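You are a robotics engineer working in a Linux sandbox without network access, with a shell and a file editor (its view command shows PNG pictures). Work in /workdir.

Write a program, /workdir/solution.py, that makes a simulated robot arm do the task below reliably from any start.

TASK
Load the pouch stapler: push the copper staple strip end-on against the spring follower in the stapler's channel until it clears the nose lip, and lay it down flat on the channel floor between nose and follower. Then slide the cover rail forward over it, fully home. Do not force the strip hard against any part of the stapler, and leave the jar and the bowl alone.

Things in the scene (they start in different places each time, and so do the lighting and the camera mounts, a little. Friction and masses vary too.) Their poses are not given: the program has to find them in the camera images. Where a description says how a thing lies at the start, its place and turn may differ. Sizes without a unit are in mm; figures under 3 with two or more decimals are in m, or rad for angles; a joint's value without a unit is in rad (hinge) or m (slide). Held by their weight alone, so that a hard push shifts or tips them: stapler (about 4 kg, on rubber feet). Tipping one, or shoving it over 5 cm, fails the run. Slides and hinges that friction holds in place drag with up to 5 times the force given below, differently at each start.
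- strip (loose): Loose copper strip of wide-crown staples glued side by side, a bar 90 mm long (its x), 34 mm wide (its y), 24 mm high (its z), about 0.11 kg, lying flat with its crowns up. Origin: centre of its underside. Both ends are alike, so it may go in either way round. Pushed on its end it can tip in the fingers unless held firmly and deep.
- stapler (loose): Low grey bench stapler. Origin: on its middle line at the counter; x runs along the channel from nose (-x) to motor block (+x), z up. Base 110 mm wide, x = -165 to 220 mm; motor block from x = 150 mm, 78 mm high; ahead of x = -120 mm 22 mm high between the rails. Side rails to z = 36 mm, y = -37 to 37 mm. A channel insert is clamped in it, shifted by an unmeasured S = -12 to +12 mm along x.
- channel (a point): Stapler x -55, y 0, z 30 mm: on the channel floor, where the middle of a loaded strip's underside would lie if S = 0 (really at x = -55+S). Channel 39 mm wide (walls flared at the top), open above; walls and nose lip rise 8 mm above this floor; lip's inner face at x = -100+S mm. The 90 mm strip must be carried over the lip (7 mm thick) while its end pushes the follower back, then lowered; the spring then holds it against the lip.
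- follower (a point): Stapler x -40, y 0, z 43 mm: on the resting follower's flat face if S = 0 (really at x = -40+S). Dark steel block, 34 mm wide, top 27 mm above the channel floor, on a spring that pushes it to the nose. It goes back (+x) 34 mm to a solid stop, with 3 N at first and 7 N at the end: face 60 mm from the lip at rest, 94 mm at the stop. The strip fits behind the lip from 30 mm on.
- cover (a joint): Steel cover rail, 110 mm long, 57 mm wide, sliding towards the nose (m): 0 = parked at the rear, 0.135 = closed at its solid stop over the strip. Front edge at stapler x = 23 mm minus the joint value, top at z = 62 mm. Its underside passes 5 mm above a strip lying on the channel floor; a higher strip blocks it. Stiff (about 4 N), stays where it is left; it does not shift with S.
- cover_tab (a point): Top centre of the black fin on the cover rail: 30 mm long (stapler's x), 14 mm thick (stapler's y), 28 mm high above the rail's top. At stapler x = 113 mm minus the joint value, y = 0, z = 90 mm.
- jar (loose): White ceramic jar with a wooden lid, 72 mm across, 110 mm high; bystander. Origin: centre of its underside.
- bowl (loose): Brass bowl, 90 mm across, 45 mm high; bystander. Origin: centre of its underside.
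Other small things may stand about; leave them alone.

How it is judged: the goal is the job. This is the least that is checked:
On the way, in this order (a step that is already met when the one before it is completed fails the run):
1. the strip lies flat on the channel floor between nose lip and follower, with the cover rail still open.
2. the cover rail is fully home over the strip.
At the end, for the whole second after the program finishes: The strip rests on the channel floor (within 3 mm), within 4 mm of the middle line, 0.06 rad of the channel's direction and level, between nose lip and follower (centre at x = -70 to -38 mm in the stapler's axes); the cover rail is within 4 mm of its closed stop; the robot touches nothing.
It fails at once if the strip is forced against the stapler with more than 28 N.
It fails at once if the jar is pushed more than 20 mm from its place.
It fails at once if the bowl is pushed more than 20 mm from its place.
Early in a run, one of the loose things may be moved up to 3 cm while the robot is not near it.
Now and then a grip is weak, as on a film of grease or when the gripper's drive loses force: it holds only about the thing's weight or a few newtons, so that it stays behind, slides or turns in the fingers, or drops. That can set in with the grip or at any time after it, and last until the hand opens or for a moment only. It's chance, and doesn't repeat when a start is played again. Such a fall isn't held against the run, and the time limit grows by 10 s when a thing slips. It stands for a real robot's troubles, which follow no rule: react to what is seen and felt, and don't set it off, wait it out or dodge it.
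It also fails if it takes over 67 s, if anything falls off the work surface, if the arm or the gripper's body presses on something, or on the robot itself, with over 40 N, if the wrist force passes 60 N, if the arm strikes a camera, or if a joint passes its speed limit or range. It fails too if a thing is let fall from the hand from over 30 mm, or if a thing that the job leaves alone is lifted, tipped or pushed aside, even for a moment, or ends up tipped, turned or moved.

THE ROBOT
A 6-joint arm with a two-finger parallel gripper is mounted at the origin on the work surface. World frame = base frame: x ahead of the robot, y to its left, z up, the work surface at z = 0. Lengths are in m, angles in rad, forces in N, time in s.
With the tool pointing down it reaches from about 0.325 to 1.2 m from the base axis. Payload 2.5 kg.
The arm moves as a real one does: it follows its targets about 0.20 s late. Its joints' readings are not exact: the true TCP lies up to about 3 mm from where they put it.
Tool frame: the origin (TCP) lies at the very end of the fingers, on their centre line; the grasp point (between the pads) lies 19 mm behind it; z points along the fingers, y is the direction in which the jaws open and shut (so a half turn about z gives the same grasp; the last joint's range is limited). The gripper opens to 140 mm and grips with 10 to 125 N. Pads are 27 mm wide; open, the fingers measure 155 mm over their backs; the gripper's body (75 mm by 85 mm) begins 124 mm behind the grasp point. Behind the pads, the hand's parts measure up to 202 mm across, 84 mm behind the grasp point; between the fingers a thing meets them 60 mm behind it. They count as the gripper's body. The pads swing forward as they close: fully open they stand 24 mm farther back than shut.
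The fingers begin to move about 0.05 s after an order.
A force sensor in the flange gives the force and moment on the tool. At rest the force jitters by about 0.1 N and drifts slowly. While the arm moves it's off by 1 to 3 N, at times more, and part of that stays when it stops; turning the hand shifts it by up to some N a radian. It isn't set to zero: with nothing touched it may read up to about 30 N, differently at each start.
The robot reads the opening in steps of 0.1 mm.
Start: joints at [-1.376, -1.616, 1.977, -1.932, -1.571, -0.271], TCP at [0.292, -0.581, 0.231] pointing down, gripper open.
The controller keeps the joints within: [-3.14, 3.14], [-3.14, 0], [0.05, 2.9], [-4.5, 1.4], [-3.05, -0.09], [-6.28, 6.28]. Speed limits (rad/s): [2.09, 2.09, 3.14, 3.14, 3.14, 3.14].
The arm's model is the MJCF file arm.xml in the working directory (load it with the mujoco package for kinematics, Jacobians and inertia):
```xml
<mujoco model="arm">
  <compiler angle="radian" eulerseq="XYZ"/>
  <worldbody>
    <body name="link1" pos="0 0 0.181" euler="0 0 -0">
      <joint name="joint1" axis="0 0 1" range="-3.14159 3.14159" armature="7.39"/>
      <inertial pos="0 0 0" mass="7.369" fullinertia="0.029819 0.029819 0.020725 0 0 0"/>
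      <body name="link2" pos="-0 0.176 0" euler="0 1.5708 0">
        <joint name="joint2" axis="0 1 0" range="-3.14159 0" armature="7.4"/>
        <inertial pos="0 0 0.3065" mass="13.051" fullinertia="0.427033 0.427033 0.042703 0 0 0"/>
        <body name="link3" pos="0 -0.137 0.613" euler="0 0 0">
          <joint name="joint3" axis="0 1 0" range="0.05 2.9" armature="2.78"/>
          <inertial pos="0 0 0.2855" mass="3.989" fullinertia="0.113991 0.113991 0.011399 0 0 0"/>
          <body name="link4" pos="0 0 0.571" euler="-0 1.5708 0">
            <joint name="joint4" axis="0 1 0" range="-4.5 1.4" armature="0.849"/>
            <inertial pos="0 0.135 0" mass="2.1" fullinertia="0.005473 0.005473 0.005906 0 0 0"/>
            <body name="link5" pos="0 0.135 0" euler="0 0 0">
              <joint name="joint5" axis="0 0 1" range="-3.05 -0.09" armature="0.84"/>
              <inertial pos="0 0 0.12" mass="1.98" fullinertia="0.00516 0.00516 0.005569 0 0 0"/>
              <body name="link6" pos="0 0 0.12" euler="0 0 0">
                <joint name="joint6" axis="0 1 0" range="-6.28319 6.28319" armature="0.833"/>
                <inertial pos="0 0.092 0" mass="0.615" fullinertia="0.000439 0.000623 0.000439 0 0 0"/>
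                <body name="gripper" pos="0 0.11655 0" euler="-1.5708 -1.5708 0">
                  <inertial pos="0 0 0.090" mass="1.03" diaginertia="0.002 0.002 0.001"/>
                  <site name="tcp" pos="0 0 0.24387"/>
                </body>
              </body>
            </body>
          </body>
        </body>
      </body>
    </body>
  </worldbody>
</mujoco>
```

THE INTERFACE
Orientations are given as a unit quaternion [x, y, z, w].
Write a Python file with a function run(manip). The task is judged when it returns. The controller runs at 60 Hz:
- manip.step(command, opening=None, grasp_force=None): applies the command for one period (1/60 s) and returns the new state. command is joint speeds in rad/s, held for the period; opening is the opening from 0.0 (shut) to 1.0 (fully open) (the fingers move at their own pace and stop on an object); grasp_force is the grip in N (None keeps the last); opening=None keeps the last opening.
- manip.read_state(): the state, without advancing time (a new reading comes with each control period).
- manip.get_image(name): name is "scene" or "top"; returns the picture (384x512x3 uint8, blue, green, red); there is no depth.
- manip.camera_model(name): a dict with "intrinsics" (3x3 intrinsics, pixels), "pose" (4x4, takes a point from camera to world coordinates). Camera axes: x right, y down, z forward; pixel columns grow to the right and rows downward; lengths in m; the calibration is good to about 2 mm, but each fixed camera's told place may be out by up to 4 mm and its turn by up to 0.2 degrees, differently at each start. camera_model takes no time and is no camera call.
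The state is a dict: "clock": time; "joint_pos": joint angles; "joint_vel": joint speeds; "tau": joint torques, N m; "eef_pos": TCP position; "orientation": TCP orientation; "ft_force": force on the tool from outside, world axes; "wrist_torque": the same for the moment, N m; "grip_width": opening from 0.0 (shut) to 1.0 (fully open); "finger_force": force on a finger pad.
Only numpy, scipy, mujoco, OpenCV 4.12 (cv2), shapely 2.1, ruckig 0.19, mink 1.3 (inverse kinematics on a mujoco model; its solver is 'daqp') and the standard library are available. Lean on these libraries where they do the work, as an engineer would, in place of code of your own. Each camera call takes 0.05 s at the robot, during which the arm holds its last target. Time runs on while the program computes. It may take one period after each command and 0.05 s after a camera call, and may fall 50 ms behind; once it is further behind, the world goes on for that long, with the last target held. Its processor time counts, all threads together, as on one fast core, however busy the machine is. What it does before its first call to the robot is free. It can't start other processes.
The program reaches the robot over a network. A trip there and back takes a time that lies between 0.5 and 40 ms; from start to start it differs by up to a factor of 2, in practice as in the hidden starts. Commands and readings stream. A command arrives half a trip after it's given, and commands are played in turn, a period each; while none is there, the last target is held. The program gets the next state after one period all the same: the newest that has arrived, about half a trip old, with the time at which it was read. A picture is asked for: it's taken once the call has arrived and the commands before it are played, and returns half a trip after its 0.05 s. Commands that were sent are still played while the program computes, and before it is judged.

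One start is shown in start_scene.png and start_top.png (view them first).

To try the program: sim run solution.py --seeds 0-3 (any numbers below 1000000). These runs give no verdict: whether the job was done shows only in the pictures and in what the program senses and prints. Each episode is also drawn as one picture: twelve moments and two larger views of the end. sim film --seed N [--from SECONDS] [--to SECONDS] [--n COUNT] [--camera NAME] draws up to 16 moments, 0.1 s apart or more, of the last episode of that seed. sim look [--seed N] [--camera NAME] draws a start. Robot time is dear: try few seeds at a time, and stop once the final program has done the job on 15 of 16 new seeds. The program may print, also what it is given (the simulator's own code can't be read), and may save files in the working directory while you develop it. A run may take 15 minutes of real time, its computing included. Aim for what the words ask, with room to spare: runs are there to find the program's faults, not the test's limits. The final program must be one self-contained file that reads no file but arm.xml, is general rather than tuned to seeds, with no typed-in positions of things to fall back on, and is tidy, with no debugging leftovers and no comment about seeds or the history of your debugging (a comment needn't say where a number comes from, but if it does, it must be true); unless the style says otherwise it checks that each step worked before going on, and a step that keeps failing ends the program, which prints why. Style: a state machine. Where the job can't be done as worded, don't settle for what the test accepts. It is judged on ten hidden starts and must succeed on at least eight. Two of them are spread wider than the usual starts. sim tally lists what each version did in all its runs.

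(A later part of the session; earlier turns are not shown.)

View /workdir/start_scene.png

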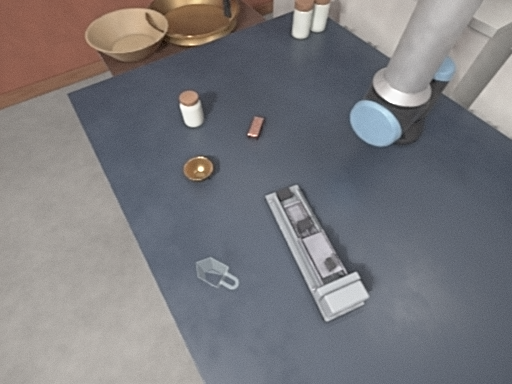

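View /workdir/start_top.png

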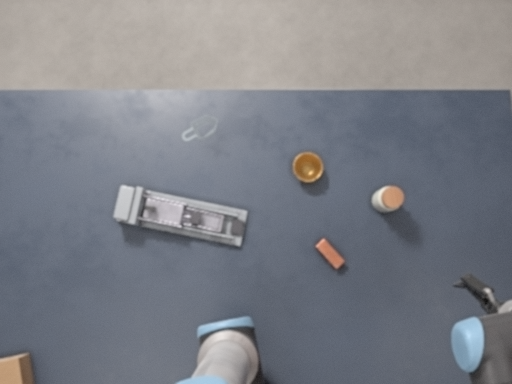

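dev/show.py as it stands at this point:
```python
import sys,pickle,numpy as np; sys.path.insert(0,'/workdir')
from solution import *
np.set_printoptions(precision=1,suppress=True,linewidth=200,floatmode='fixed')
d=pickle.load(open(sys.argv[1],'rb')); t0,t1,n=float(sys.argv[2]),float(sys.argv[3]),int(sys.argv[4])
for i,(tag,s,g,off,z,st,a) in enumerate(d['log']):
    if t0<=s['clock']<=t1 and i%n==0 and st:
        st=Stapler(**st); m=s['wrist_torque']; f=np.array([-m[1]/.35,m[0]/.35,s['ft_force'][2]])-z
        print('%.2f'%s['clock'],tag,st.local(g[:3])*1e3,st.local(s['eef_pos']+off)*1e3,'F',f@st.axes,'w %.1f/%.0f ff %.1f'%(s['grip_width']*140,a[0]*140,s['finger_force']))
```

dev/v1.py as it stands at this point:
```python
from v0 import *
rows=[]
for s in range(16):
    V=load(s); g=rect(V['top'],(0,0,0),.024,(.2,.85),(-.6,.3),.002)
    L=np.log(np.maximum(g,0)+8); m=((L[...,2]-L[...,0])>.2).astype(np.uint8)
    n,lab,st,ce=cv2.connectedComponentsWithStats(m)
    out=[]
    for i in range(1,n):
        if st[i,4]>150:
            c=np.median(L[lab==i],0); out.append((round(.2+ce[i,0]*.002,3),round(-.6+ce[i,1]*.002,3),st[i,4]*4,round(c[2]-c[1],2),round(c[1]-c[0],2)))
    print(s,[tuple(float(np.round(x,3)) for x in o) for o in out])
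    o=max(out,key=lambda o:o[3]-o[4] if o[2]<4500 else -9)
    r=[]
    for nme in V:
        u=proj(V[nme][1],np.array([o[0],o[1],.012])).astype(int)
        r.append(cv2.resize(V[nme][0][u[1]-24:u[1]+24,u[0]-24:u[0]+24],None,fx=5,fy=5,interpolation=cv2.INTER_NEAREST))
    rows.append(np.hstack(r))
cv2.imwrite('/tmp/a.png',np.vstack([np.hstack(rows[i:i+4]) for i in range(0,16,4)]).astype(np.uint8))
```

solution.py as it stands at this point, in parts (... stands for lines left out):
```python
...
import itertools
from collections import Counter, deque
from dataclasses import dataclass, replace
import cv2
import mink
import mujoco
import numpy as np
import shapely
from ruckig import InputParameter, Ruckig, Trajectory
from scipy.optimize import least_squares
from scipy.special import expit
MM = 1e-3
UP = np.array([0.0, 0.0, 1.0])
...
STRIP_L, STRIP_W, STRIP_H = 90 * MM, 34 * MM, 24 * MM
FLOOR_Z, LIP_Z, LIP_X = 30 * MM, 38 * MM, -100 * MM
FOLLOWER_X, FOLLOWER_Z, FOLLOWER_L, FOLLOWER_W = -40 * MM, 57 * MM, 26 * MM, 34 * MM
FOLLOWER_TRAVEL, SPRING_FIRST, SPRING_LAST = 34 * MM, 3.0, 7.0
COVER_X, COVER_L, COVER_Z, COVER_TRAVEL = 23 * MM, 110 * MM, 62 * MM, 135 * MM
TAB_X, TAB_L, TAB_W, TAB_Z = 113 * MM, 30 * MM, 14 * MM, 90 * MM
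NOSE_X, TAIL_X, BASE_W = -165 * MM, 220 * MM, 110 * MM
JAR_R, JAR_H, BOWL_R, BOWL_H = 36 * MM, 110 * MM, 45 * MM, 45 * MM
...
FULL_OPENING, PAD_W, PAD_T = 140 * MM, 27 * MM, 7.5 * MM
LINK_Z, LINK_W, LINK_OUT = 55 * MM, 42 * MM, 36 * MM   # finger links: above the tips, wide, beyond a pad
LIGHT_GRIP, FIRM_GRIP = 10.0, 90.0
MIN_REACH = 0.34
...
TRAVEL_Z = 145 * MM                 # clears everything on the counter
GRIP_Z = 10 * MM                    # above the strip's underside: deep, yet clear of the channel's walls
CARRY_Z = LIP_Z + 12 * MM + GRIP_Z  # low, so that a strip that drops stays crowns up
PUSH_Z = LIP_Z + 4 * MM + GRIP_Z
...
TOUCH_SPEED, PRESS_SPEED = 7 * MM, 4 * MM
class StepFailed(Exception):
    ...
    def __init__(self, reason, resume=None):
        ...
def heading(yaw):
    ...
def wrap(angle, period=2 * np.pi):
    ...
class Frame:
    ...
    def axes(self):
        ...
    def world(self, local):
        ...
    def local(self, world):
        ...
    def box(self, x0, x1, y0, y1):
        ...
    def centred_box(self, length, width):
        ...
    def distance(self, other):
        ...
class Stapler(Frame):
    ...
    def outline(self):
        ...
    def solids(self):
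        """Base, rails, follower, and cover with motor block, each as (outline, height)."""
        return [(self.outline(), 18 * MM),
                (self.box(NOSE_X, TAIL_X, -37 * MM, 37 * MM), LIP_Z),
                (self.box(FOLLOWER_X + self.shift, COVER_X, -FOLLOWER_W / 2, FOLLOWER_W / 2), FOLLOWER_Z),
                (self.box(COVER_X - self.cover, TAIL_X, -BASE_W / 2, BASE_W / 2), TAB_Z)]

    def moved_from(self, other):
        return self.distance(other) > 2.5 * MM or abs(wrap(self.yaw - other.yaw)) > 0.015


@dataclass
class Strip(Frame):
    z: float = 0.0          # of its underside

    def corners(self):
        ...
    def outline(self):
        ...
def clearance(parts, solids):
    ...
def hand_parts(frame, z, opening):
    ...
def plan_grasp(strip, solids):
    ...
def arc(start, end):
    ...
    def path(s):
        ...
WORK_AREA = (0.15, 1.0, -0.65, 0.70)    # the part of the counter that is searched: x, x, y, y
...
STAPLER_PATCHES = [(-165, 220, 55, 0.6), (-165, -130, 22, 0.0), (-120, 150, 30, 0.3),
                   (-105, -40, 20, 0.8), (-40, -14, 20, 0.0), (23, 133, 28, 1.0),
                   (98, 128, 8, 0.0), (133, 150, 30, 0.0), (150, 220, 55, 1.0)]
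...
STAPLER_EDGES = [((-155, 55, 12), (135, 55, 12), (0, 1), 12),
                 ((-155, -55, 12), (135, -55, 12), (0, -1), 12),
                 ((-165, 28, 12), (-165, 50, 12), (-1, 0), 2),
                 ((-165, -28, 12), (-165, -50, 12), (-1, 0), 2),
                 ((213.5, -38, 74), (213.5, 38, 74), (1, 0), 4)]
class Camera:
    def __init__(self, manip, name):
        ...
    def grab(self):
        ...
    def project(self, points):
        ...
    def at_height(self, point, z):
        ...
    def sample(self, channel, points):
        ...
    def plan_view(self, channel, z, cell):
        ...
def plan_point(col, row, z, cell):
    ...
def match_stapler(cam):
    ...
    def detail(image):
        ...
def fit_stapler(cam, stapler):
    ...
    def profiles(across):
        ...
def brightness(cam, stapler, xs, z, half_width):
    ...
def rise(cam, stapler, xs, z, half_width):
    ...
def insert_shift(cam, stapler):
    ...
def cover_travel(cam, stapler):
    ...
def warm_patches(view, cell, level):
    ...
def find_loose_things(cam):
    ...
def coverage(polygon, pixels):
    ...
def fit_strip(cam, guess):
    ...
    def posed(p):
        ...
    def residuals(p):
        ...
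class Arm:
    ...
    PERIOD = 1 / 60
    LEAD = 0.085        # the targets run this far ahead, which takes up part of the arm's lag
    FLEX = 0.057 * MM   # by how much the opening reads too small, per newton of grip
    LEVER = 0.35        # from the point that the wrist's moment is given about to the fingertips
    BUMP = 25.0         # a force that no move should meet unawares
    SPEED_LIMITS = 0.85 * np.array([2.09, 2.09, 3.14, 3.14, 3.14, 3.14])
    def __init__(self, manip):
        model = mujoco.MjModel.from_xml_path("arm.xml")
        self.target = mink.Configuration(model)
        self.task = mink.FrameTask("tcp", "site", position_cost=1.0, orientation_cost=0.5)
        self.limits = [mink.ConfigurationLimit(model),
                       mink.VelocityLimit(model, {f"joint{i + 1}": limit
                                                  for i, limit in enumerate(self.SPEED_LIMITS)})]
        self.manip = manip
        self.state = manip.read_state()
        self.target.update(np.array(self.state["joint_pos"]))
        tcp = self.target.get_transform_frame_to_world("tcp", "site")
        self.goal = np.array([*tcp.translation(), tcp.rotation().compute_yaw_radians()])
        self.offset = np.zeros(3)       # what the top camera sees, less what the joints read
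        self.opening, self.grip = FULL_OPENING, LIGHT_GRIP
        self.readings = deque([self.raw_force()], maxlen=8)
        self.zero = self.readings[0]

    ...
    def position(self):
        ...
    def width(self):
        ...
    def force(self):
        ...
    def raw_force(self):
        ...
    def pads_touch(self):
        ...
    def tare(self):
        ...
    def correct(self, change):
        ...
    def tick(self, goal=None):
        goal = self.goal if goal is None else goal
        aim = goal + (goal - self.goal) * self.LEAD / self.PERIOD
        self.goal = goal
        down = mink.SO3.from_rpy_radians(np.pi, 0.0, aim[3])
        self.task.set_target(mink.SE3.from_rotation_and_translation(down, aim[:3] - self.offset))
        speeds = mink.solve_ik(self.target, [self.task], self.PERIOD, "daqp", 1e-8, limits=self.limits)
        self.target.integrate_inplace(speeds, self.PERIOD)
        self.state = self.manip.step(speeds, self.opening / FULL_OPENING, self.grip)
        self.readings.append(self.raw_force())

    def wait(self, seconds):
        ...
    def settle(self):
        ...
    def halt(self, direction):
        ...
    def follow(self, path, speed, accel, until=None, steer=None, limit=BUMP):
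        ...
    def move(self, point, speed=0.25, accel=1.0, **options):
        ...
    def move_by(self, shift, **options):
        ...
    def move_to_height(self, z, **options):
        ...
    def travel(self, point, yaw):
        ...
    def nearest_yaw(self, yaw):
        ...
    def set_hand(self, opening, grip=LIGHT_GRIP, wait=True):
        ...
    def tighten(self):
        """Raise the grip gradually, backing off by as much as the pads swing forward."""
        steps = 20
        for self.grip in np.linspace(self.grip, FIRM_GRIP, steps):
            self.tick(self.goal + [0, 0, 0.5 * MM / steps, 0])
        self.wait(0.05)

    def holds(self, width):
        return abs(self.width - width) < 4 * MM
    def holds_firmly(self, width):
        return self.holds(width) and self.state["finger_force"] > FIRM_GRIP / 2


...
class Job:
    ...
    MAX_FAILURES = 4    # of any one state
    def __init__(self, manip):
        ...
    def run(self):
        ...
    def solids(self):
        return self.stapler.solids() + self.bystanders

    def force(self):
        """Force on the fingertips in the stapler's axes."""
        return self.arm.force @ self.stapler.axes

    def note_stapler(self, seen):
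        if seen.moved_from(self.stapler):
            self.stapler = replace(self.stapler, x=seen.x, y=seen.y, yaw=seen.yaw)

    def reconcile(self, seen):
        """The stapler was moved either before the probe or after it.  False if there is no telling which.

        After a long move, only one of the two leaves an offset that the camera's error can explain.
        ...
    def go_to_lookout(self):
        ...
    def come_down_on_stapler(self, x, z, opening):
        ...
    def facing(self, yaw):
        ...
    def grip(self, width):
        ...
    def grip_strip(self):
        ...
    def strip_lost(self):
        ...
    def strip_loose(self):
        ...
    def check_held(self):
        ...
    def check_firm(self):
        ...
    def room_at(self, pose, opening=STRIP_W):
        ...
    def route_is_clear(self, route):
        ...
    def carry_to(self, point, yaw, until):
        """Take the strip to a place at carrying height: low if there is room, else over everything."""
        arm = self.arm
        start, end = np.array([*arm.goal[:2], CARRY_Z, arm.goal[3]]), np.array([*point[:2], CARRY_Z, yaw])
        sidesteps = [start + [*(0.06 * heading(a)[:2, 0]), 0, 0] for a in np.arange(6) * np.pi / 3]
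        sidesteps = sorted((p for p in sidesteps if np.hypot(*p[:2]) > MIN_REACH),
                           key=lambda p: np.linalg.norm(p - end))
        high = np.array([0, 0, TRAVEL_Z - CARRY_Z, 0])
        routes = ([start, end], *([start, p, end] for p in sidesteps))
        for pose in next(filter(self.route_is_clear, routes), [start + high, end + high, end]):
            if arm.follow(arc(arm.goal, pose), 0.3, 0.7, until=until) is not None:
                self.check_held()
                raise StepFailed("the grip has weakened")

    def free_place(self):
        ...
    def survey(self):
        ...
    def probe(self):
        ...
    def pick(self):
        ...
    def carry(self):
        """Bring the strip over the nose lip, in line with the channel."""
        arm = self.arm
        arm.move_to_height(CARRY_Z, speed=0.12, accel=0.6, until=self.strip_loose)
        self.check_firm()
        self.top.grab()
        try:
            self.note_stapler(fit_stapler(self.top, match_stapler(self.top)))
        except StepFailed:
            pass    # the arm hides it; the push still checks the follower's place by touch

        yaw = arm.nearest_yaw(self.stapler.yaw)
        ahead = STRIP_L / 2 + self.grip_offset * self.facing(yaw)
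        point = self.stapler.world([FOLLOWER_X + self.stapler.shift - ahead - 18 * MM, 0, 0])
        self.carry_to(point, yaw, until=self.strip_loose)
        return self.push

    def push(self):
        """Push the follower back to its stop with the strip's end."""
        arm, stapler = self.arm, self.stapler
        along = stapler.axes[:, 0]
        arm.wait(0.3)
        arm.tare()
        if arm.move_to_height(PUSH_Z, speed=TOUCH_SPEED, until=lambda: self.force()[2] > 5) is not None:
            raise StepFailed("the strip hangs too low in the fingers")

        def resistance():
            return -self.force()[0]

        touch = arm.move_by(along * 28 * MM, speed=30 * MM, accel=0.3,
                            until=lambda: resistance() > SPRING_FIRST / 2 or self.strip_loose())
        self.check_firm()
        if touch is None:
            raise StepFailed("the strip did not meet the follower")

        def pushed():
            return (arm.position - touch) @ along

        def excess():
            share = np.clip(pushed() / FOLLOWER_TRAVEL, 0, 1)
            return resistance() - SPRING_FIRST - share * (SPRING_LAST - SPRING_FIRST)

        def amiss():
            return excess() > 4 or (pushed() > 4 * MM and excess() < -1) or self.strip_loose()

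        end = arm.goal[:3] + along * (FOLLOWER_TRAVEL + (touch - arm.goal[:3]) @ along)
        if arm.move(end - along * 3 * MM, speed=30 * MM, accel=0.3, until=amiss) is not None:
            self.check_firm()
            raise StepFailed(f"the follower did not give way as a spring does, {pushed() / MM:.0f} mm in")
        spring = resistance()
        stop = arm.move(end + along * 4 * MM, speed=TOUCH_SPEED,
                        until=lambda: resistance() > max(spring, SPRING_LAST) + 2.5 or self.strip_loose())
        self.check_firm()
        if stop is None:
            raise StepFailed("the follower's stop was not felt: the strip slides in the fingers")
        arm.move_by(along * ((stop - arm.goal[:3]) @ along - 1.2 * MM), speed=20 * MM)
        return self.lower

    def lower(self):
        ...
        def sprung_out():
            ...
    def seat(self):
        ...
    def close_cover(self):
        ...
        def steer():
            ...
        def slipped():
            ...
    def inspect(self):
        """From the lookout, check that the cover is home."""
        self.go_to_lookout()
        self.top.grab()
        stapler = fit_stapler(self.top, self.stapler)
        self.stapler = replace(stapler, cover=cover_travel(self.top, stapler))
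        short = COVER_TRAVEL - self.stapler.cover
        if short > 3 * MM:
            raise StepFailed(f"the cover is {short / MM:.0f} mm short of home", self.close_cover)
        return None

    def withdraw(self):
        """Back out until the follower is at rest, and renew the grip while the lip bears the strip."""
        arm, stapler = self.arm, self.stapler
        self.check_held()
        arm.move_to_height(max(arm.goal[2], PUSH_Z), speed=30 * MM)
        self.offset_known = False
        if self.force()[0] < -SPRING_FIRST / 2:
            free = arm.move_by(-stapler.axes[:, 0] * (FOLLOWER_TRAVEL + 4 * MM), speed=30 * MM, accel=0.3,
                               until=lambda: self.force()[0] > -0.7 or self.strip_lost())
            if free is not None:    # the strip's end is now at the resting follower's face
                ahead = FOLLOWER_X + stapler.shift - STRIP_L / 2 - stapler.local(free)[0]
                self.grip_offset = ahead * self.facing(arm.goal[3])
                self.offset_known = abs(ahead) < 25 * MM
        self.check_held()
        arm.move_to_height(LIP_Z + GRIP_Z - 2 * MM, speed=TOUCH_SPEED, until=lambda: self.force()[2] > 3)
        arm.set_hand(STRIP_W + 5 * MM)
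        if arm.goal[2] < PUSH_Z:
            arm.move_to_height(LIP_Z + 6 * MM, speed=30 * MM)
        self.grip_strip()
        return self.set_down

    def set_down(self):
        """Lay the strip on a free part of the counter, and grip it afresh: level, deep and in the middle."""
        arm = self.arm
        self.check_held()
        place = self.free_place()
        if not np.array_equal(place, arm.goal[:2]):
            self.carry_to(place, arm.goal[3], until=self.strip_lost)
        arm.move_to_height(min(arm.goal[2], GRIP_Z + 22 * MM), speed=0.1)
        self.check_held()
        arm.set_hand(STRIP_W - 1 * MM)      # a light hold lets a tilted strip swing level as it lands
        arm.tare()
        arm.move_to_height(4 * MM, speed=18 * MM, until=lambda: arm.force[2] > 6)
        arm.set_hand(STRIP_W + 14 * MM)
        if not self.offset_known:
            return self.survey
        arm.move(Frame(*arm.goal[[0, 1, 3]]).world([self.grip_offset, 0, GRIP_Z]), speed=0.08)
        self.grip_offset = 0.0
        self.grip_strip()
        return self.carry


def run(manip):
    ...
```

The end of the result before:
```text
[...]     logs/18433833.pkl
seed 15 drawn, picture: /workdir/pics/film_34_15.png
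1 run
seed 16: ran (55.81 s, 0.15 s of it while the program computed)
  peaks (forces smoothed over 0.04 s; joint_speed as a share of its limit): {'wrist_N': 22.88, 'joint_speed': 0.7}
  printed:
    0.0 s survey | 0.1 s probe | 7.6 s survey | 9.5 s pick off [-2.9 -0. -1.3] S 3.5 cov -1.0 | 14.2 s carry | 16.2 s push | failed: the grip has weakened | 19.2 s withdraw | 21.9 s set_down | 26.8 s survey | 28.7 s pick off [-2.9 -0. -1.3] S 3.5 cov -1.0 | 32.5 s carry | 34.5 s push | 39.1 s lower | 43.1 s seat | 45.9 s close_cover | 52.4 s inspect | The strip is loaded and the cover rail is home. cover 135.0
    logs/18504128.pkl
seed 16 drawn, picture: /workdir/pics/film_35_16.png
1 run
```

```bash
cd /workdir; python dev/summ.py logs/18269793.pkl logs/18345851.pkl logs/18433833.pkl logs/18504128.pkl; python dev/show.py logs/18269793.pkl 12.7 14.3 4; echo;  python dev/show.py logs/18433833.pkl 28.9 30.5 5; echo; python dev/show.py logs/18433833.pkl 18.5 23.9 6; echo; python dev/show.py logs/18345851.pkl 21 27.6 6
```

```text
18269793 peak probe 14 pick 5 push 13 lower 12 seat 10 close_cover 15 set_down 6 | land 41.1 latF 0.9 xend -0.7 seat 54.0 drag 4.4 dy 0.1 | stapler moves 10s:25.0/0.1 15s:0.0/-0.1 20s:0.0/0.0 41s:0.1/0.0
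18345851 peak probe 13 pick 5 push 13 lower 12 seat 12 close_cover 29 withdraw 11 set_down 19 | land 41.0 latF 0.9 xend -0.3 seat 54.0 drag 12.3 dy 0.1 | stapler moves 10s:15.3/-0.1 14s:0.1/0.0 29s:0.0/-0.0 34s:0.1/-0.0 55s:0.0/-0.0
18433833 peak probe 14 pick 5 push 13 lower 13 seat 11 close_cover 23 withdraw 9 set_down 7 | land 41.1 latF 1.0 xend -1.0 seat 53.9 drag 2.4 dy -0.2 | stapler moves 10s:0.1/0.0 15s:0.1/0.0 26s:0.1/-0.0 31s:0.0/0.0 50s:0.1/0.0 59s:0.1/-0.1
18504128 peak probe 14 pick 8 push 14 lower 12 seat 12 close_cover 23 withdraw 7 set_down 15 | land 40.2 latF 0.8 xend -1.7 seat 54.0 drag 9.5 dy 0.1 | stapler moves 10s:0.1/-0.0 15s:0.8/-0.0 29s:0.7/0.0 33s:0.2/0.0 54s:0.3/-0.0
12.73 pick [-434.1   83.8   10.0] [-434.1   83.9   10.1] F [-0.2 -0.5  0.1] w 56.0/0 ff 0.0
12.80 pick [-434.1   83.8   10.0] [-434.1   83.8   10.0] F [-0.2 -0.5  0.4] w 39.5/0 ff 0.0
12.87 pick [-434.1   83.8   10.0] [-434.2   83.8   10.1] F [-0.2 -0.5  1.2] w 33.4/0 ff 11.1
12.93 pick [-434.1   83.8   10.0] [-434.2   83.7   10.1] F [-0.1 -0.5  2.3] w 33.4/0 ff 11.2
13.00 pick [-434.1   83.8   10.1] [-434.2   83.7   10.1] F [-0.2 -0.6  2.0] w 33.0/0 ff 18.5
13.07 pick [-434.1   83.8   10.2] [-434.2   83.7   10.1] F [-0.4 -0.8  1.3] w 33.0/0 ff 18.4
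13.13 pick [-434.1   83.8   10.3] [-434.1   83.8   10.2] F [-0.3 -0.7  0.8] w 33.8/0 ff 3.7
13.20 pick [-434.1   83.8   10.4] [-434.1   83.8   10.2] F [-0.3 -0.7  0.7] w 33.8/0 ff 2.9
13.27 pick [-434.1   83.8   10.5] [-434.1   83.8   10.3] F [-0.3 -0.7  1.0] w 33.8/0 ff 2.9
13.33 pick [-434.1   83.8   10.5] [-434.1   83.8   10.4] F [-0.3 -0.7  0.8] w 33.8/0 ff 2.9
13.40 pick [-434.1   83.8   10.5] [-434.1   83.8   10.5] F [-0.2 -0.5  1.1] w 35.9/40 ff 0.0
13.47 pick [-434.1   83.8   10.4] [-434.1   83.8   10.5] F [-0.1 -0.5  0.9] w 40.0/40 ff 0.0
13.53 pick [-434.1   83.8   10.0] [-434.1   83.8   10.4] F [-0.1 -0.6  1.1] w 40.0/40 ff 0.0
13.60 pick [-434.1   83.8   10.0] [-434.1   83.8   10.2] F [-0.2 -0.6  0.9] w 40.0/40 ff 0.0
13.67 pick [-434.1   83.8   10.0] [-434.1   83.8   10.1] F [-0.1 -0.6  1.2] w 37.7/0 ff 0.0
13.73 pick [-434.1   83.8   10.0] [-434.2   83.7   10.1] F [-0.3 -0.6  1.2] w 33.3/0 ff 12.0
13.80 pick [-434.1   83.8   10.0] [-434.2   83.7   10.1] F [-0.0 -0.3  2.6] w 33.3/0 ff 12.2
13.87 pick [-434.1   83.8   10.1] [-434.2   83.7   10.2] F [-0.3 -0.7  1.4] w 32.7/0 ff 22.6
13.93 pick [-434.1   83.8   10.2] [-434.3   83.6   10.3] F [-0.2 -0.5  2.0] w 31.9/0 ff 38.7
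14.00 pick [-434.1   83.8   10.3] [-434.3   83.5   10.4] F [ 0.1 -0.3  3.1] w 30.9/0 ff 55.1
14.07 pick [-434.1   83.8   10.4] [-434.4   83.5   10.6] F [ 0.2 -0.1  4.5] w 30.0/0 ff 71.7
14.13 pick [-434.1   83.8   10.5] [-434.4   83.5   10.7] F [ 0.2 -0.0  4.3] w 29.0/0 ff 88.3
14.20 carry [-434.1   83.8   10.5] [-434.3   83.5   10.7] F [-0.6 -1.0  2.7] w 29.0/0 ff 88.2
14.27 carry [-434.1   83.8   11.2] [-434.3   83.6   10.7] F [-0.5 -1.0  2.1] w 29.0/0 ff 88.2

28.92 pick [-252.3  -38.0   10.0] [-252.3  -37.9   10.1] F [ 0.0 -0.1  0.6] w 63.7/0 ff 0.0
29.00 pick [-252.3  -38.0   10.0] [-252.3  -38.0   10.0] F [ 0.1 -0.0  0.6] w 43.7/0 ff 0.0
29.08 pick [-252.3  -38.0   10.0] [-252.3  -38.1   10.1] F [-0.0 -0.2  2.1] w 33.4/0 ff 11.2
29.17 pick [-252.3  -38.0   10.0] [-252.3  -38.1   10.1] F [0.1 0.0 2.3] w 33.4/0 ff 11.2
29.25 pick [-252.3  -38.0   10.1] [-252.3  -38.2   10.2] F [-0.1 -0.6  1.9] w 32.7/0 ff 23.4
29.33 pick [-252.3  -38.0   10.3] [-252.3  -38.1   10.2] F [-0.0 -0.3  0.8] w 32.6/0 ff 24.4
29.42 pick [-252.3  -38.0   10.4] [-252.3  -38.0   10.2] F [ 0.1 -0.1 -0.1] w 32.6/0 ff 24.5
29.50 pick [-252.3  -38.0   10.5] [-252.3  -37.9   10.3] F [ 0.1 -0.1  0.0] w 32.6/0 ff 24.5
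29.58 pick [-252.3  -38.0   10.5] [-252.2  -37.9   10.4] F [ 0.0 -0.1 -0.3] w 32.6/40 ff 24.5
29.67 pick [-252.3  -38.0   10.5] [-252.3  -38.0   10.5] F [ 0.1 -0.1  1.0] w 39.9/40 ff 0.0
29.75 pick [-252.3  -38.0   10.0] [-252.3  -38.0   10.5] F [ 0.0 -0.1  1.3] w 40.0/40 ff 0.0
29.83 pick [-252.3  -38.0   10.0] [-252.3  -38.0   10.2] F [ 0.0 -0.1  1.0] w 40.0/40 ff 0.0
29.92 pick [-252.3  -38.0   10.0] [-252.3  -38.0   10.0] F [0.0 0.2 1.8] w 34.2/0 ff 0.4
30.00 pick [-252.3  -38.0   10.0] [-252.3  -38.1   10.1] F [0.0 0.2 3.5] w 33.3/0 ff 12.2
30.08 pick [-252.3  -38.0   10.1] [-252.3  -38.1   10.1] F [-0.1 -0.8  1.5] w 33.0/0 ff 18.1
30.17 pick [-252.3  -38.0   10.2] [-252.3  -38.3   10.3] F [ 0.0 -0.0  2.6] w 31.9/0 ff 38.7
30.25 pick [-252.3  -38.0   10.3] [-252.3  -38.3   10.5] F [0.1 0.3 4.1] w 30.7/0 ff 59.2
30.33 pick [-252.3  -38.0   10.5] [-252.4  -38.4   10.6] F [0.1 0.6 5.3] w 29.5/0 ff 80.0
30.42 pick [-252.3  -38.0   10.5] [-252.3  -38.3   10.7] F [-0.1 -0.7  3.6] w 29.0/0 ff 88.2
30.50 carry [-252.3  -38.0   11.2] [-252.3  -38.3   10.7] F [-0.1 -0.6  2.5] w 29.0/0 ff 88.2

18.54 push [-92.2   0.0  52.0] [-95.3   0.1  51.9] F [-0.1 -0.1 -0.2] w 29.0/0 ff 88.3
18.64 push [-89.2   0.0  52.0] [-92.3   0.1  51.9] F [-0.0 -0.0 -0.3] w 29.0/0 ff 88.3
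18.74 push [-86.2   0.0  52.0] [-89.3   0.1  51.9] F [-0.1 -0.1  0.3] w 29.0/0 ff 88.3
18.84 push [-83.2   0.0  52.0] [-86.3   0.1  51.9] F [-0.1 -0.1  0.4] w 29.0/0 ff 88.4
18.94 withdraw [-84.3   0.0  52.0] [-83.3   0.1  51.9] F [-1.2  0.2  0.9] w 33.1/0 ff 17.0
19.04 withdraw [-84.3   0.0  52.0] [-82.7  -0.1  52.1] F [0.2 0.5 6.1] w 28.3/0 ff 93.5
19.14 withdraw [-84.3   0.0  52.0] [-83.5   0.0  52.0] F [-0.1 -0.0  0.7] w 38.0/39 ff 0.0
19.24 withdraw [-84.3   0.0  51.0] [-84.0  -0.0  52.0] F [-0.0 -0.0  1.2] w 39.0/39 ff 0.0
19.34 withdraw [-84.3   0.0  48.0] [-84.2  -0.1  50.7] F [-0.1 -0.1  1.8] w 39.0/39 ff 0.0
19.44 withdraw [-84.3   0.0  45.0] [-84.3  -0.1  48.0] F [-0.1 -0.1  1.7] w 39.0/39 ff 0.0
19.54 withdraw [-84.3   0.0  44.0] [-84.3   0.0  45.2] F [-0.1 -0.0  0.8] w 39.0/39 ff 0.0
19.64 withdraw [-84.3   0.0  44.0] [-84.3   0.1  44.2] F [-0.1 -0.0  1.0] w 39.0/0 ff 0.0
19.74 withdraw [-84.3   0.0  44.0] [-84.3  -0.1  44.1] F [0.1 0.5 3.2] w 33.3/0 ff 12.5
19.84 withdraw [-84.3   0.0  44.0] [-84.3  -0.1  44.1] F [0.1 0.5 3.3] w 33.3/0 ff 12.5
19.94 withdraw [-84.3   0.0  44.2] [-84.2  -0.2  44.3] F [0.3 0.7 4.9] w 32.1/0 ff 35.5
20.04 withdraw [-84.3   0.0  44.3] [-84.2  -0.3  44.4] F [0.3 0.8 5.1] w 30.8/0 ff 60.1
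20.14 withdraw [-84.3   0.0  44.5] [-84.2  -0.3  44.6] F [0.3 0.9 5.5] w 29.5/0 ff 84.8
20.24 set_down [-84.3  -0.0  44.6] [-84.2  -0.3  44.7] F [ 0.6 -0.4  3.0] w 29.3/0 ff 88.9
20.34 set_down [-84.3  -0.0  47.6] [-84.3  -0.1  44.9] F [-0.1 -0.0 -0.9] w 29.3/0 ff 88.6
20.44 set_down [-84.3  -0.0  55.1] [-84.4   0.3  48.2] F [-0.1  0.1 -1.3] w 29.3/0 ff 88.6
20.54 set_down [-84.3  -0.0  59.7] [-84.3   0.1  54.8] F [-0.0  0.0  0.3] w 29.3/0 ff 88.6
20.64 set_down [-84.3  -0.0  60.0] [-84.3  -0.2  59.0] F [-0.0 -0.0  0.4] w 29.3/0 ff 88.6
20.74 set_down [-85.1  -0.3  60.0] [-84.3  -0.0  59.8] F [ 0.1  0.0 -0.0] w 29.3/0 ff 88.6
20.84 set_down [-91.2  -2.8  60.0] [-85.8  -0.5  59.9] F [ 0.4  0.2 -0.1] w 29.3/0 ff 88.6
20.94 set_down [-104.1   -7.8   60.0] [-92.2  -3.1  59.9] F [ 0.5  0.2 -0.4] w 29.3/0 ff 88.6
21.04 set_down [-123.8  -14.6   60.0] [-105.1   -8.2   59.9] F [ 0.4  0.1 -0.2] w 29.3/0 ff 88.6
21.14 set_down [-150.3  -22.2   60.0] [-124.7  -15.1   59.9] F [ 0.5  0.1 -1.4] w 29.3/0 ff 88.6
21.24 set_down [-179.8  -28.7   60.0] [-150.7  -22.8   60.0] F [ 0.1 -0.2  0.2] w 29.3/0 ff 88.6
21.34 set_down [-207.2  -33.0   60.0] [-179.3  -29.3   60.0] F [-0.3 -0.2 -0.0] w 29.3/0 ff 88.6
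21.44 set_down [-228.1  -35.2   60.0] [-205.9  -33.5   60.0] F [-0.6 -0.2  0.0] w 29.3/0 ff 88.6
21.54 set_down [-242.1  -36.1   60.0] [-226.7  -35.6   60.0] F [-0.6 -0.1  0.5] w 29.3/0 ff 88.6
21.64 set_down [-249.3  -36.4   60.0] [-240.7  -36.3   60.0] F [-0.6 -0.0 -0.6] w 29.3/0 ff 88.6
21.74 set_down [-250.4  -36.4   60.0] [-247.9  -36.4   60.0] F [-0.5 -0.1 -0.3] w 29.3/0 ff 88.6
21.84 set_down [-250.4  -36.4   59.8] [-249.9  -36.4   59.9] F [-0.2  0.0 -0.3] w 29.3/0 ff 88.6
21.94 set_down [-250.4  -36.4   54.1] [-250.3  -36.5   59.2] F [-0.2 -0.0  1.0] w 29.3/0 ff 88.6
22.04 set_down [-250.4  -36.4   44.2] [-250.5  -36.7   53.4] F [-0.1 -0.0  1.3] w 29.3/0 ff 88.6
22.14 set_down [-250.4  -36.4   34.9] [-250.5  -36.6   44.1] F [-0.1 -0.0 -0.5] w 29.3/0 ff 88.6
22.24 set_down [-250.4  -36.4   32.0] [-250.4  -36.3   35.6] F [-0.1 -0.0 -1.2] w 29.3/0 ff 88.6
22.34 set_down [-250.4  -36.4   32.0] [-250.4  -36.1   32.5] F [-0.1  0.1 -0.1] w 30.2/33 ff 71.8
22.44 set_down [-250.4  -36.4   32.0] [-250.4  -36.3   32.0] F [-0.1  0.0  0.1] w 33.1/33 ff 17.0
22.54 set_down [-250.4  -36.4   31.2] [-250.4  -36.3   31.9] F [-0.0  0.0  0.5] w 33.2/33 ff 16.5
22.64 set_down [-250.4  -36.4   29.4] [-250.4  -36.4   31.0] F [ 0.0 -0.0 -0.0] w 33.2/33 ff 16.5
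22.74 set_down [-250.4  -36.4   27.6] [-250.4  -36.4   29.3] F [ 0.1 -0.1 -0.4] w 33.2/33 ff 16.5
22.84 set_down [-250.4  -36.4   25.8] [-250.4  -36.4   27.6] F [-0.0 -0.1  0.8] w 33.2/33 ff 16.5
22.94 set_down [-250.4  -36.4   24.0] [-250.4  -36.3   25.8] F [-0.0 -0.1  0.5] w 33.2/33 ff 16.5
23.04 set_down [-250.4  -36.4   22.2] [-250.4  -36.3   24.0] F [-0.0 -0.1  0.1] w 33.2/33 ff 16.5
23.14 set_down [-250.4  -36.4   20.4] [-250.4  -36.3   22.2] F [-0.0 -0.1 -0.3] w 33.2/33 ff 16.5
23.24 set_down [-250.4  -36.4   18.6] [-250.4  -36.3   20.4] F [-0.0 -0.1  0.5] w 33.2/33 ff 16.5
23.34 set_down [-250.4  -36.4   16.8] [-250.4  -36.4   18.6] F [ 0.0 -0.0 -0.4] w 33.2/33 ff 16.5
23.44 set_down [-250.4  -36.4   15.0] [-250.4  -36.3   16.8] F [ 0.1 -0.1 -0.7] w 33.2/33 ff 16.5
23.54 set_down [-250.4  -36.4   13.2] [-250.4  -36.3   15.0] F [ 0.1 -0.0 -0.3] w 33.2/33 ff 16.5
23.64 set_down [-250.4  -36.4   11.4] [-250.5  -36.4   13.2] F [-0.4  1.0  6.8] w 33.2/33 ff 17.0
23.74 set_down [-250.4  -36.4   13.2] [-250.5  -36.6   12.3] F [0.0 0.1 0.8] w 39.0/48 ff 0.0
23.84 survey [-250.4  -36.4   13.4] [-250.4  -36.4   12.6] F [0.0 0.0 0.6] w 48.0/48 ff 0.0

21.03 lower [-49.1   0.0  50.9] [-49.7  -0.2  51.6] F [-6.3  0.1  1.4] w 29.0/0 ff 88.5
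21.13 lower [-49.1   0.0  50.5] [-49.7  -0.2  51.2] F [-6.3 -0.0  1.5] w 29.0/0 ff 88.5
21.23 lower [-49.1   0.0  50.1] [-49.7  -0.2  50.8] F [-6.7 -0.0  1.8] w 30.0/0 ff 71.8
21.33 lower [-49.1   0.0  49.7] [-49.6  -0.1  50.4] F [-2.6 -0.1  1.2] w 33.9/0 ff 1.3
21.43 lower [-49.1   0.0  50.8] [-49.3   0.0  50.0] F [-2.2 -0.2  1.2] w 33.9/0 ff 1.1
21.53 lower [-49.1   0.0  50.8] [-49.3  -0.0  50.5] F [-2.1  0.2  1.7] w 33.9/0 ff 1.0
21.63 withdraw [-49.1   0.0  51.8] [-49.3   0.0  50.8] F [-2.1 -0.1  0.9] w 33.9/0 ff 1.0
21.73 withdraw [-49.1   0.0  52.0] [-49.3   0.0  51.7] F [-2.0  0.4  1.1] w 33.9/0 ff 1.0
21.83 withdraw [-49.4   0.0  52.0] [-49.3   0.0  52.0] F [-1.9  0.2  0.6] w 33.9/0 ff 1.0
21.93 withdraw [-49.4   0.0  51.9] [-49.7   0.1  52.0] F [0.1 0.1 1.3] w 33.9/0 ff 1.0
22.03 withdraw [-49.4   0.0  51.2] [-49.8   0.0  51.8] F [-0.1  0.2  1.6] w 33.9/0 ff 1.0
22.13 withdraw [-49.4   0.0  50.5] [-49.6   0.0  51.2] F [0.1 0.1 1.3] w 33.9/0 ff 1.0
22.23 withdraw [-49.4   0.0  49.8] [-49.4   0.0  50.5] F [0.2 0.0 1.1] w 33.9/0 ff 1.0
22.33 withdraw [-49.4   0.0  49.1] [-49.4   0.0  49.9] F [-0.2  0.1  2.0] w 33.9/0 ff 1.0
22.43 withdraw [-49.4   0.0  48.4] [-49.4   0.0  49.2] F [-0.5  0.3  2.0] w 33.9/0 ff 1.1
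22.53 withdraw [-49.4   0.0  47.7] [-49.4   0.0  48.5] F [-0.7  0.4  2.2] w 33.9/0 ff 1.1
22.63 withdraw [-49.4   0.0  47.0] [-49.4   0.0  47.8] F [-0.6  0.4  2.1] w 33.9/0 ff 1.1
22.73 withdraw [-49.4   0.0  46.3] [-49.4   0.0  47.1] F [-0.5  0.4  1.8] w 33.9/0 ff 1.1
22.83 withdraw [-49.4   0.0  46.0] [-49.4   0.0  46.4] F [-0.5  0.3  2.3] w 33.9/0 ff 1.1
22.93 withdraw [-49.4   0.0  46.0] [-49.4   0.0  46.1] F [-0.5  0.2  2.2] w 33.9/39 ff 1.1
23.03 withdraw [-49.4   0.0  46.0] [-49.4   0.0  46.0] F [-0.0 -0.0  1.7] w 38.9/39 ff 0.0
23.13 withdraw [-49.4   0.0  44.4] [-49.4   0.0  45.8] F [-0.0 -0.0  1.9] w 39.0/39 ff 0.0
23.23 withdraw [-49.4   0.0  44.0] [-49.4   0.0  44.5] F [-0.0 -0.0  0.9] w 39.0/39 ff 0.0
23.33 withdraw [-49.4   0.0  44.0] [-49.3   0.1  44.1] F [-0.0 -0.0  1.7] w 36.7/0 ff 0.0
23.43 withdraw [-49.4   0.0  44.0] [-49.4  -0.0  44.1] F [0.7 1.0 4.3] w 33.3/0 ff 12.6
23.53 withdraw [-49.4   0.0  44.1] [-49.4  -0.0  44.1] F [1.3 2.0 6.2] w 32.7/0 ff 23.0
23.63 withdraw [-49.4   0.0  44.2] [-49.4  -0.1  44.3] F [1.8 2.9 8.2] w 31.3/0 ff 47.7
23.73 withdraw [-49.4   0.0  44.4] [-49.4  -0.1  44.5] F [2.1 3.4 8.8] w 29.8/0 ff 72.3
23.83 withdraw [-49.4   0.0  44.5] [-49.4  -0.1  44.7] F [1.7 2.8 7.8] w 28.8/0 ff 88.9
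23.93 set_down [-49.4   0.0  45.3] [-49.4  -0.1  44.7] F [1.1 1.7 6.1] w 28.8/0 ff 88.7
24.03 set_down [-49.4   0.0  51.2] [-49.1   0.3  45.7] F [ -2.7  -5.7 -17.3] w 28.7/0 ff 88.8
24.13 set_down [-49.4   0.0  58.2] [-49.0   0.4  51.1] F [ 0.5 -3.9 -8.2] w 28.7/0 ff 89.3
24.23 set_down [-49.4   0.0  60.0] [-49.3   0.0  57.3] F [0.0 0.0 0.4] w 28.7/0 ff 89.7
24.33 set_down [-49.4   0.1  60.0] [-49.4  -0.1  59.6] F [ 0.1  0.0 -0.2] w 28.7/0 ff 89.7
24.43 set_down [-52.3   1.6  60.0] [-49.7   0.2  59.9] F [ 0.3 -0.1 -0.3] w 28.7/0 ff 89.7
24.53 set_down [-61.4   6.6  60.0] [-53.1   2.2  59.9] F [ 0.5 -0.2 -0.0] w 28.7/0 ff 89.7
24.63 set_down [-76.6  15.6  60.0] [-62.3   7.2  59.9] F [ 0.6 -0.3 -0.2] w 28.7/0 ff 89.7
24.73 set_down [-97.3  29.0  60.0] [-77.5  16.1  60.0] F [ 0.5 -0.3 -0.4] w 28.7/0 ff 89.7
24.83 set_down [-121.6   46.6   60.0] [-98.3  29.3  60.0] F [ 0.4 -0.3 -0.1] w 28.7/0 ff 89.7
24.93 set_down [-144.9   65.7   60.0] [-122.0   46.2   60.0] F [ 0.0 -0.1  0.1] w 28.7/0 ff 89.7
25.03 set_down [-166.2   85.4   60.0] [-145.2   65.1   60.0] F [-0.1 -0.0 -0.6] w 28.7/0 ff 89.7
25.13 set_down [-182.5  102.1   60.0] [-166.0   84.3   60.0] F [-0.4  0.3 -0.8] w 28.7/0 ff 89.7
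25.23 set_down [-193.3  114.2   60.0] [-182.0  100.8   60.0] F [-0.3  0.4 -0.0] w 28.7/0 ff 89.7
25.33 set_down [-199.4  121.4   60.0] [-192.7  113.0   60.0] F [-0.3  0.4 -0.5] w 28.7/0 ff 89.7
25.43 set_down [-201.3  123.6   60.0] [-198.7  120.3   60.0] F [-0.3  0.5 -1.2] w 28.7/0 ff 89.7
25.53 set_down [-201.3  123.7   60.0] [-200.7  123.0   59.9] F [-0.1  0.2 -0.6] w 28.7/0 ff 89.7
25.63 set_down [-201.3  123.7   56.9] [-201.2  123.5   59.7] F [0.1 0.1 0.6] w 28.7/0 ff 89.7
25.73 set_down [-201.3  123.7   47.5] [-201.5  123.5   55.9] F [0.0 0.0 1.6] w 28.7/0 ff 89.7
25.83 set_down [-201.3  123.7   37.6] [-201.4  123.5   47.3] F [0.1 0.0 1.0] w 28.7/0 ff 89.7
25.93 set_down [-201.3  123.7   32.2] [-201.3  123.7   37.9] F [ 0.1 -0.0 -0.7] w 28.7/0 ff 89.7
26.03 set_down [-201.3  123.7   32.0] [-201.0  123.9   33.0] F [0.1 0.0 0.1] w 28.7/0 ff 89.7
26.13 set_down [-201.3  123.7   32.0] [-201.1  123.8   32.1] F [ 0.1 -0.0  0.4] w 32.7/33 ff 21.7
26.23 set_down [-201.3  123.7   31.8] [-201.2  123.7   32.0] F [ 0.0  0.0 -0.1] w 33.1/33 ff 14.9
26.33 set_down [-201.3  123.7   30.0] [-201.3  123.7   31.5] F [-0.0 -0.0  0.2] w 33.1/33 ff 14.9
26.43 set_down [-201.3  123.7   28.2] [-201.2  123.7   29.9] F [ 0.0  0.0 -0.1] w 33.1/33 ff 14.9
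26.53 set_down [-201.3  123.7   26.4] [-201.2  123.7   28.2] F [0.0 0.0 0.0] w 33.1/33 ff 14.9
26.63 set_down [-201.3  123.7   24.6] [-201.2  123.7   26.4] F [0.0 0.0 0.5] w 33.1/33 ff 14.9
26.73 set_down [-201.3  123.7   22.8] [-201.2  123.7   24.6] F [ 0.0  0.0 -0.2] w 33.1/33 ff 14.9
26.83 set_down [-201.3  123.7   21.0] [-201.2  123.7   22.8] F [-0.0 -0.0  0.2] w 33.1/33 ff 14.9
26.93 set_down [-201.3  123.7   19.2] [-201.2  123.7   21.0] F [-0.0 -0.0 -0.0] w 33.1/33 ff 14.9
27.03 set_down [-201.3  123.7   17.4] [-201.2  123.7   19.2] F [ 0.0 -0.0 -0.3] w 33.1/33 ff 14.9
27.13 set_down [-201.3  123.7   15.6] [-201.2  123.7   17.4] F [-0.0  0.0 -0.3] w 33.1/33 ff 14.9
27.23 set_down [-201.3  123.7   13.8] [-201.2  123.7   15.6] F [-0.0  0.0 -0.4] w 33.1/33 ff 14.9
27.33 set_down [-201.3  123.7   12.0] [-201.2  123.7   13.8] F [-0.0  0.1 -0.3] w 33.1/33 ff 14.9
27.43 set_down [-201.3  123.7   13.5] [-201.8  123.5   12.8] F [-0.1  0.0  0.5] w 35.5/48 ff 0.0
27.53 survey [-201.3  123.7   13.5] [-201.3  123.7   12.8] F [-0.1  0.1  0.8] w 48.0/48 ff 0.0
```

```bash
cd /workdir; python - <<'E'
s=open('solution.py').read()
def rep(a,b):
    global s
    assert s.count(a)==1,(s.count(a),a)
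    s=s.replace(a,b)
rep('''        self.opening, self.grip = FULL_OPENING, LIGHT_GRIP
''','''        self.opening, self.grip = FULL_OPENING, LIGHT_GRIP
        self.least_grip = 0.0           # the lowest finger force since the grip was tightened
''')
rep('''        self.readings.append(self.raw_force())
''','''        self.readings.append(self.raw_force())
        self.least_grip = min(self.least_grip, self.state["finger_force"])
''')
rep('''        self.wait(0.05)

''','''        self.wait(0.05)
        self.least_grip = self.state["finger_force"]

''')
rep('''self.holds(width) and self.state["finger_force"] > FIRM_GRIP / 2''','''self.holds(width) and self.least_grip > FIRM_GRIP / 2''')
rep('''    def moved_from(self, other):
        return self.distance(other) > 2.5 * MM or abs(wrap(self.yaw - other.yaw)) > 0.015
''','''    def moved_from(self, other, tolerance=2.5 * MM):
        ends = [(NOSE_X, 0, 0), (TAIL_X, 0, 0)]
        return np.linalg.norm(self.world(ends) - other.world(ends), axis=1).max() > tolerance
''')
rep('''    def note_stapler(self, seen):
        if seen.moved_from(self.stapler):
''','''    def note_stapler(self, seen, tolerance=2.5 * MM):
        if seen.moved_from(self.stapler, tolerance):
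''')
rep("self.note_stapler(fit_stapler(self.top, match_stapler(self.top)))","self.note_stapler(fit_stapler(self.top, match_stapler(self.top)), 7 * MM)")
rep('''            if arm.follow(arc(arm.goal, pose), 0.3, 0.7, until=until) is not None:
                self.check_held()
                raise StepFailed("the grip has weakened")
''','''            if arm.follow(arc(arm.goal, pose), 0.3, 0.7, until=until) is not None:
                self.check_firm()
''')
rep('''        if arm.move_to_height(PUSH_Z, speed=TOUCH_SPEED, until=lambda: self.force()[2] > 5) is not None:
''','''        if arm.move_to_height(PUSH_Z, speed=TOUCH_SPEED,
                              until=lambda: self.force()[2] > 5 or self.strip_loose()) is not None:
            self.check_firm()
''')
rep("if short > 3 * MM:","if short > 1.5 * MM:")
a=s.index('    def withdraw('); b=s.index('    def set_down(')
s=s[:a]+'''    def withdraw(self):
        """Back out until the follower is at rest, and renew the grip while the lip bears the strip."""
        arm, stapler = self.arm, self.stapler
        along = stapler.axes[:, 0]
        against_follower = FOLLOWER_X + stapler.shift - STRIP_L / 2     # x of the middle of a strip there
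        self.check_held()
        arm.move_to_height(max(arm.goal[2], PUSH_Z), speed=30 * MM)
        middle = stapler.local(arm.goal[:3])[0] + self.grip_offset * self.facing(arm.goal[3])
        self.offset_known = middle < against_follower + 4 * MM
        if self.force()[0] < -SPRING_FIRST / 2:
            free = arm.move_by(-along * (FOLLOWER_TRAVEL + 4 * MM), speed=30 * MM, accel=0.3,
                               until=lambda: self.force()[0] > -0.7 or self.strip_lost())
            middle, self.offset_known = against_follower, free is not None
        self.check_held()
        arm.move_to_height(LIP_Z + GRIP_Z - 2 * MM, speed=TOUCH_SPEED, until=lambda: self.force()[2] > 3)
        arm.set_hand(STRIP_W + 8 * MM)
        arm.move(stapler.world([min(middle, against_follower), 0, LIP_Z + 6 * MM]), speed=60 * MM)
        self.grip_offset = 0.0
        self.grip_strip()
        return self.set_down

'''+s[b:]
rep('''        arm.move(Frame(*arm.goal[[0, 1, 3]]).world([self.grip_offset, 0, GRIP_Z]), speed=0.08)
''','''        arm.move(Frame(*arm.goal[[0, 1, 3]]).world([self.grip_offset, 0, GRIP_Z]), speed=30 * MM)
''')
open('solution.py','w').write(s)
E
for s in $(seq 100 147); do sim look --seed $s --camera top >/dev/null; done; ls pics | grep look_10 | head -3; python -c "
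import cv2,numpy as np,glob
ims=[cv2.resize(cv2.imread(glob.glob(f'pics/look_{s}*.png')[0])[50:350],None,fx=.62,fy=.62,interpolation=cv2.INTER_AREA) for s in range(100,148)]
cv2.imwrite('/tmp/a.png',np.vstack([np.hstack(ims[i:i+6]) for i in range(0,48,6)]))"
```

View /tmp/a.png

```text
look_10.png
Traceback (most recent call last):
  File "<string>", line 3, in <module>
    ims=[cv2.resize(cv2.imread(glob.glob(f'pics/look_{s}*.png')[0])[50:350],None,fx=.62,fy=.62,interpolation=cv2.INTER_AREA) for s in range(100,148)]
                               ~~~~~~~~~~~~~~~~~~~~~~~~~~~~~~~~^^^
IndexError: list index out of range
```

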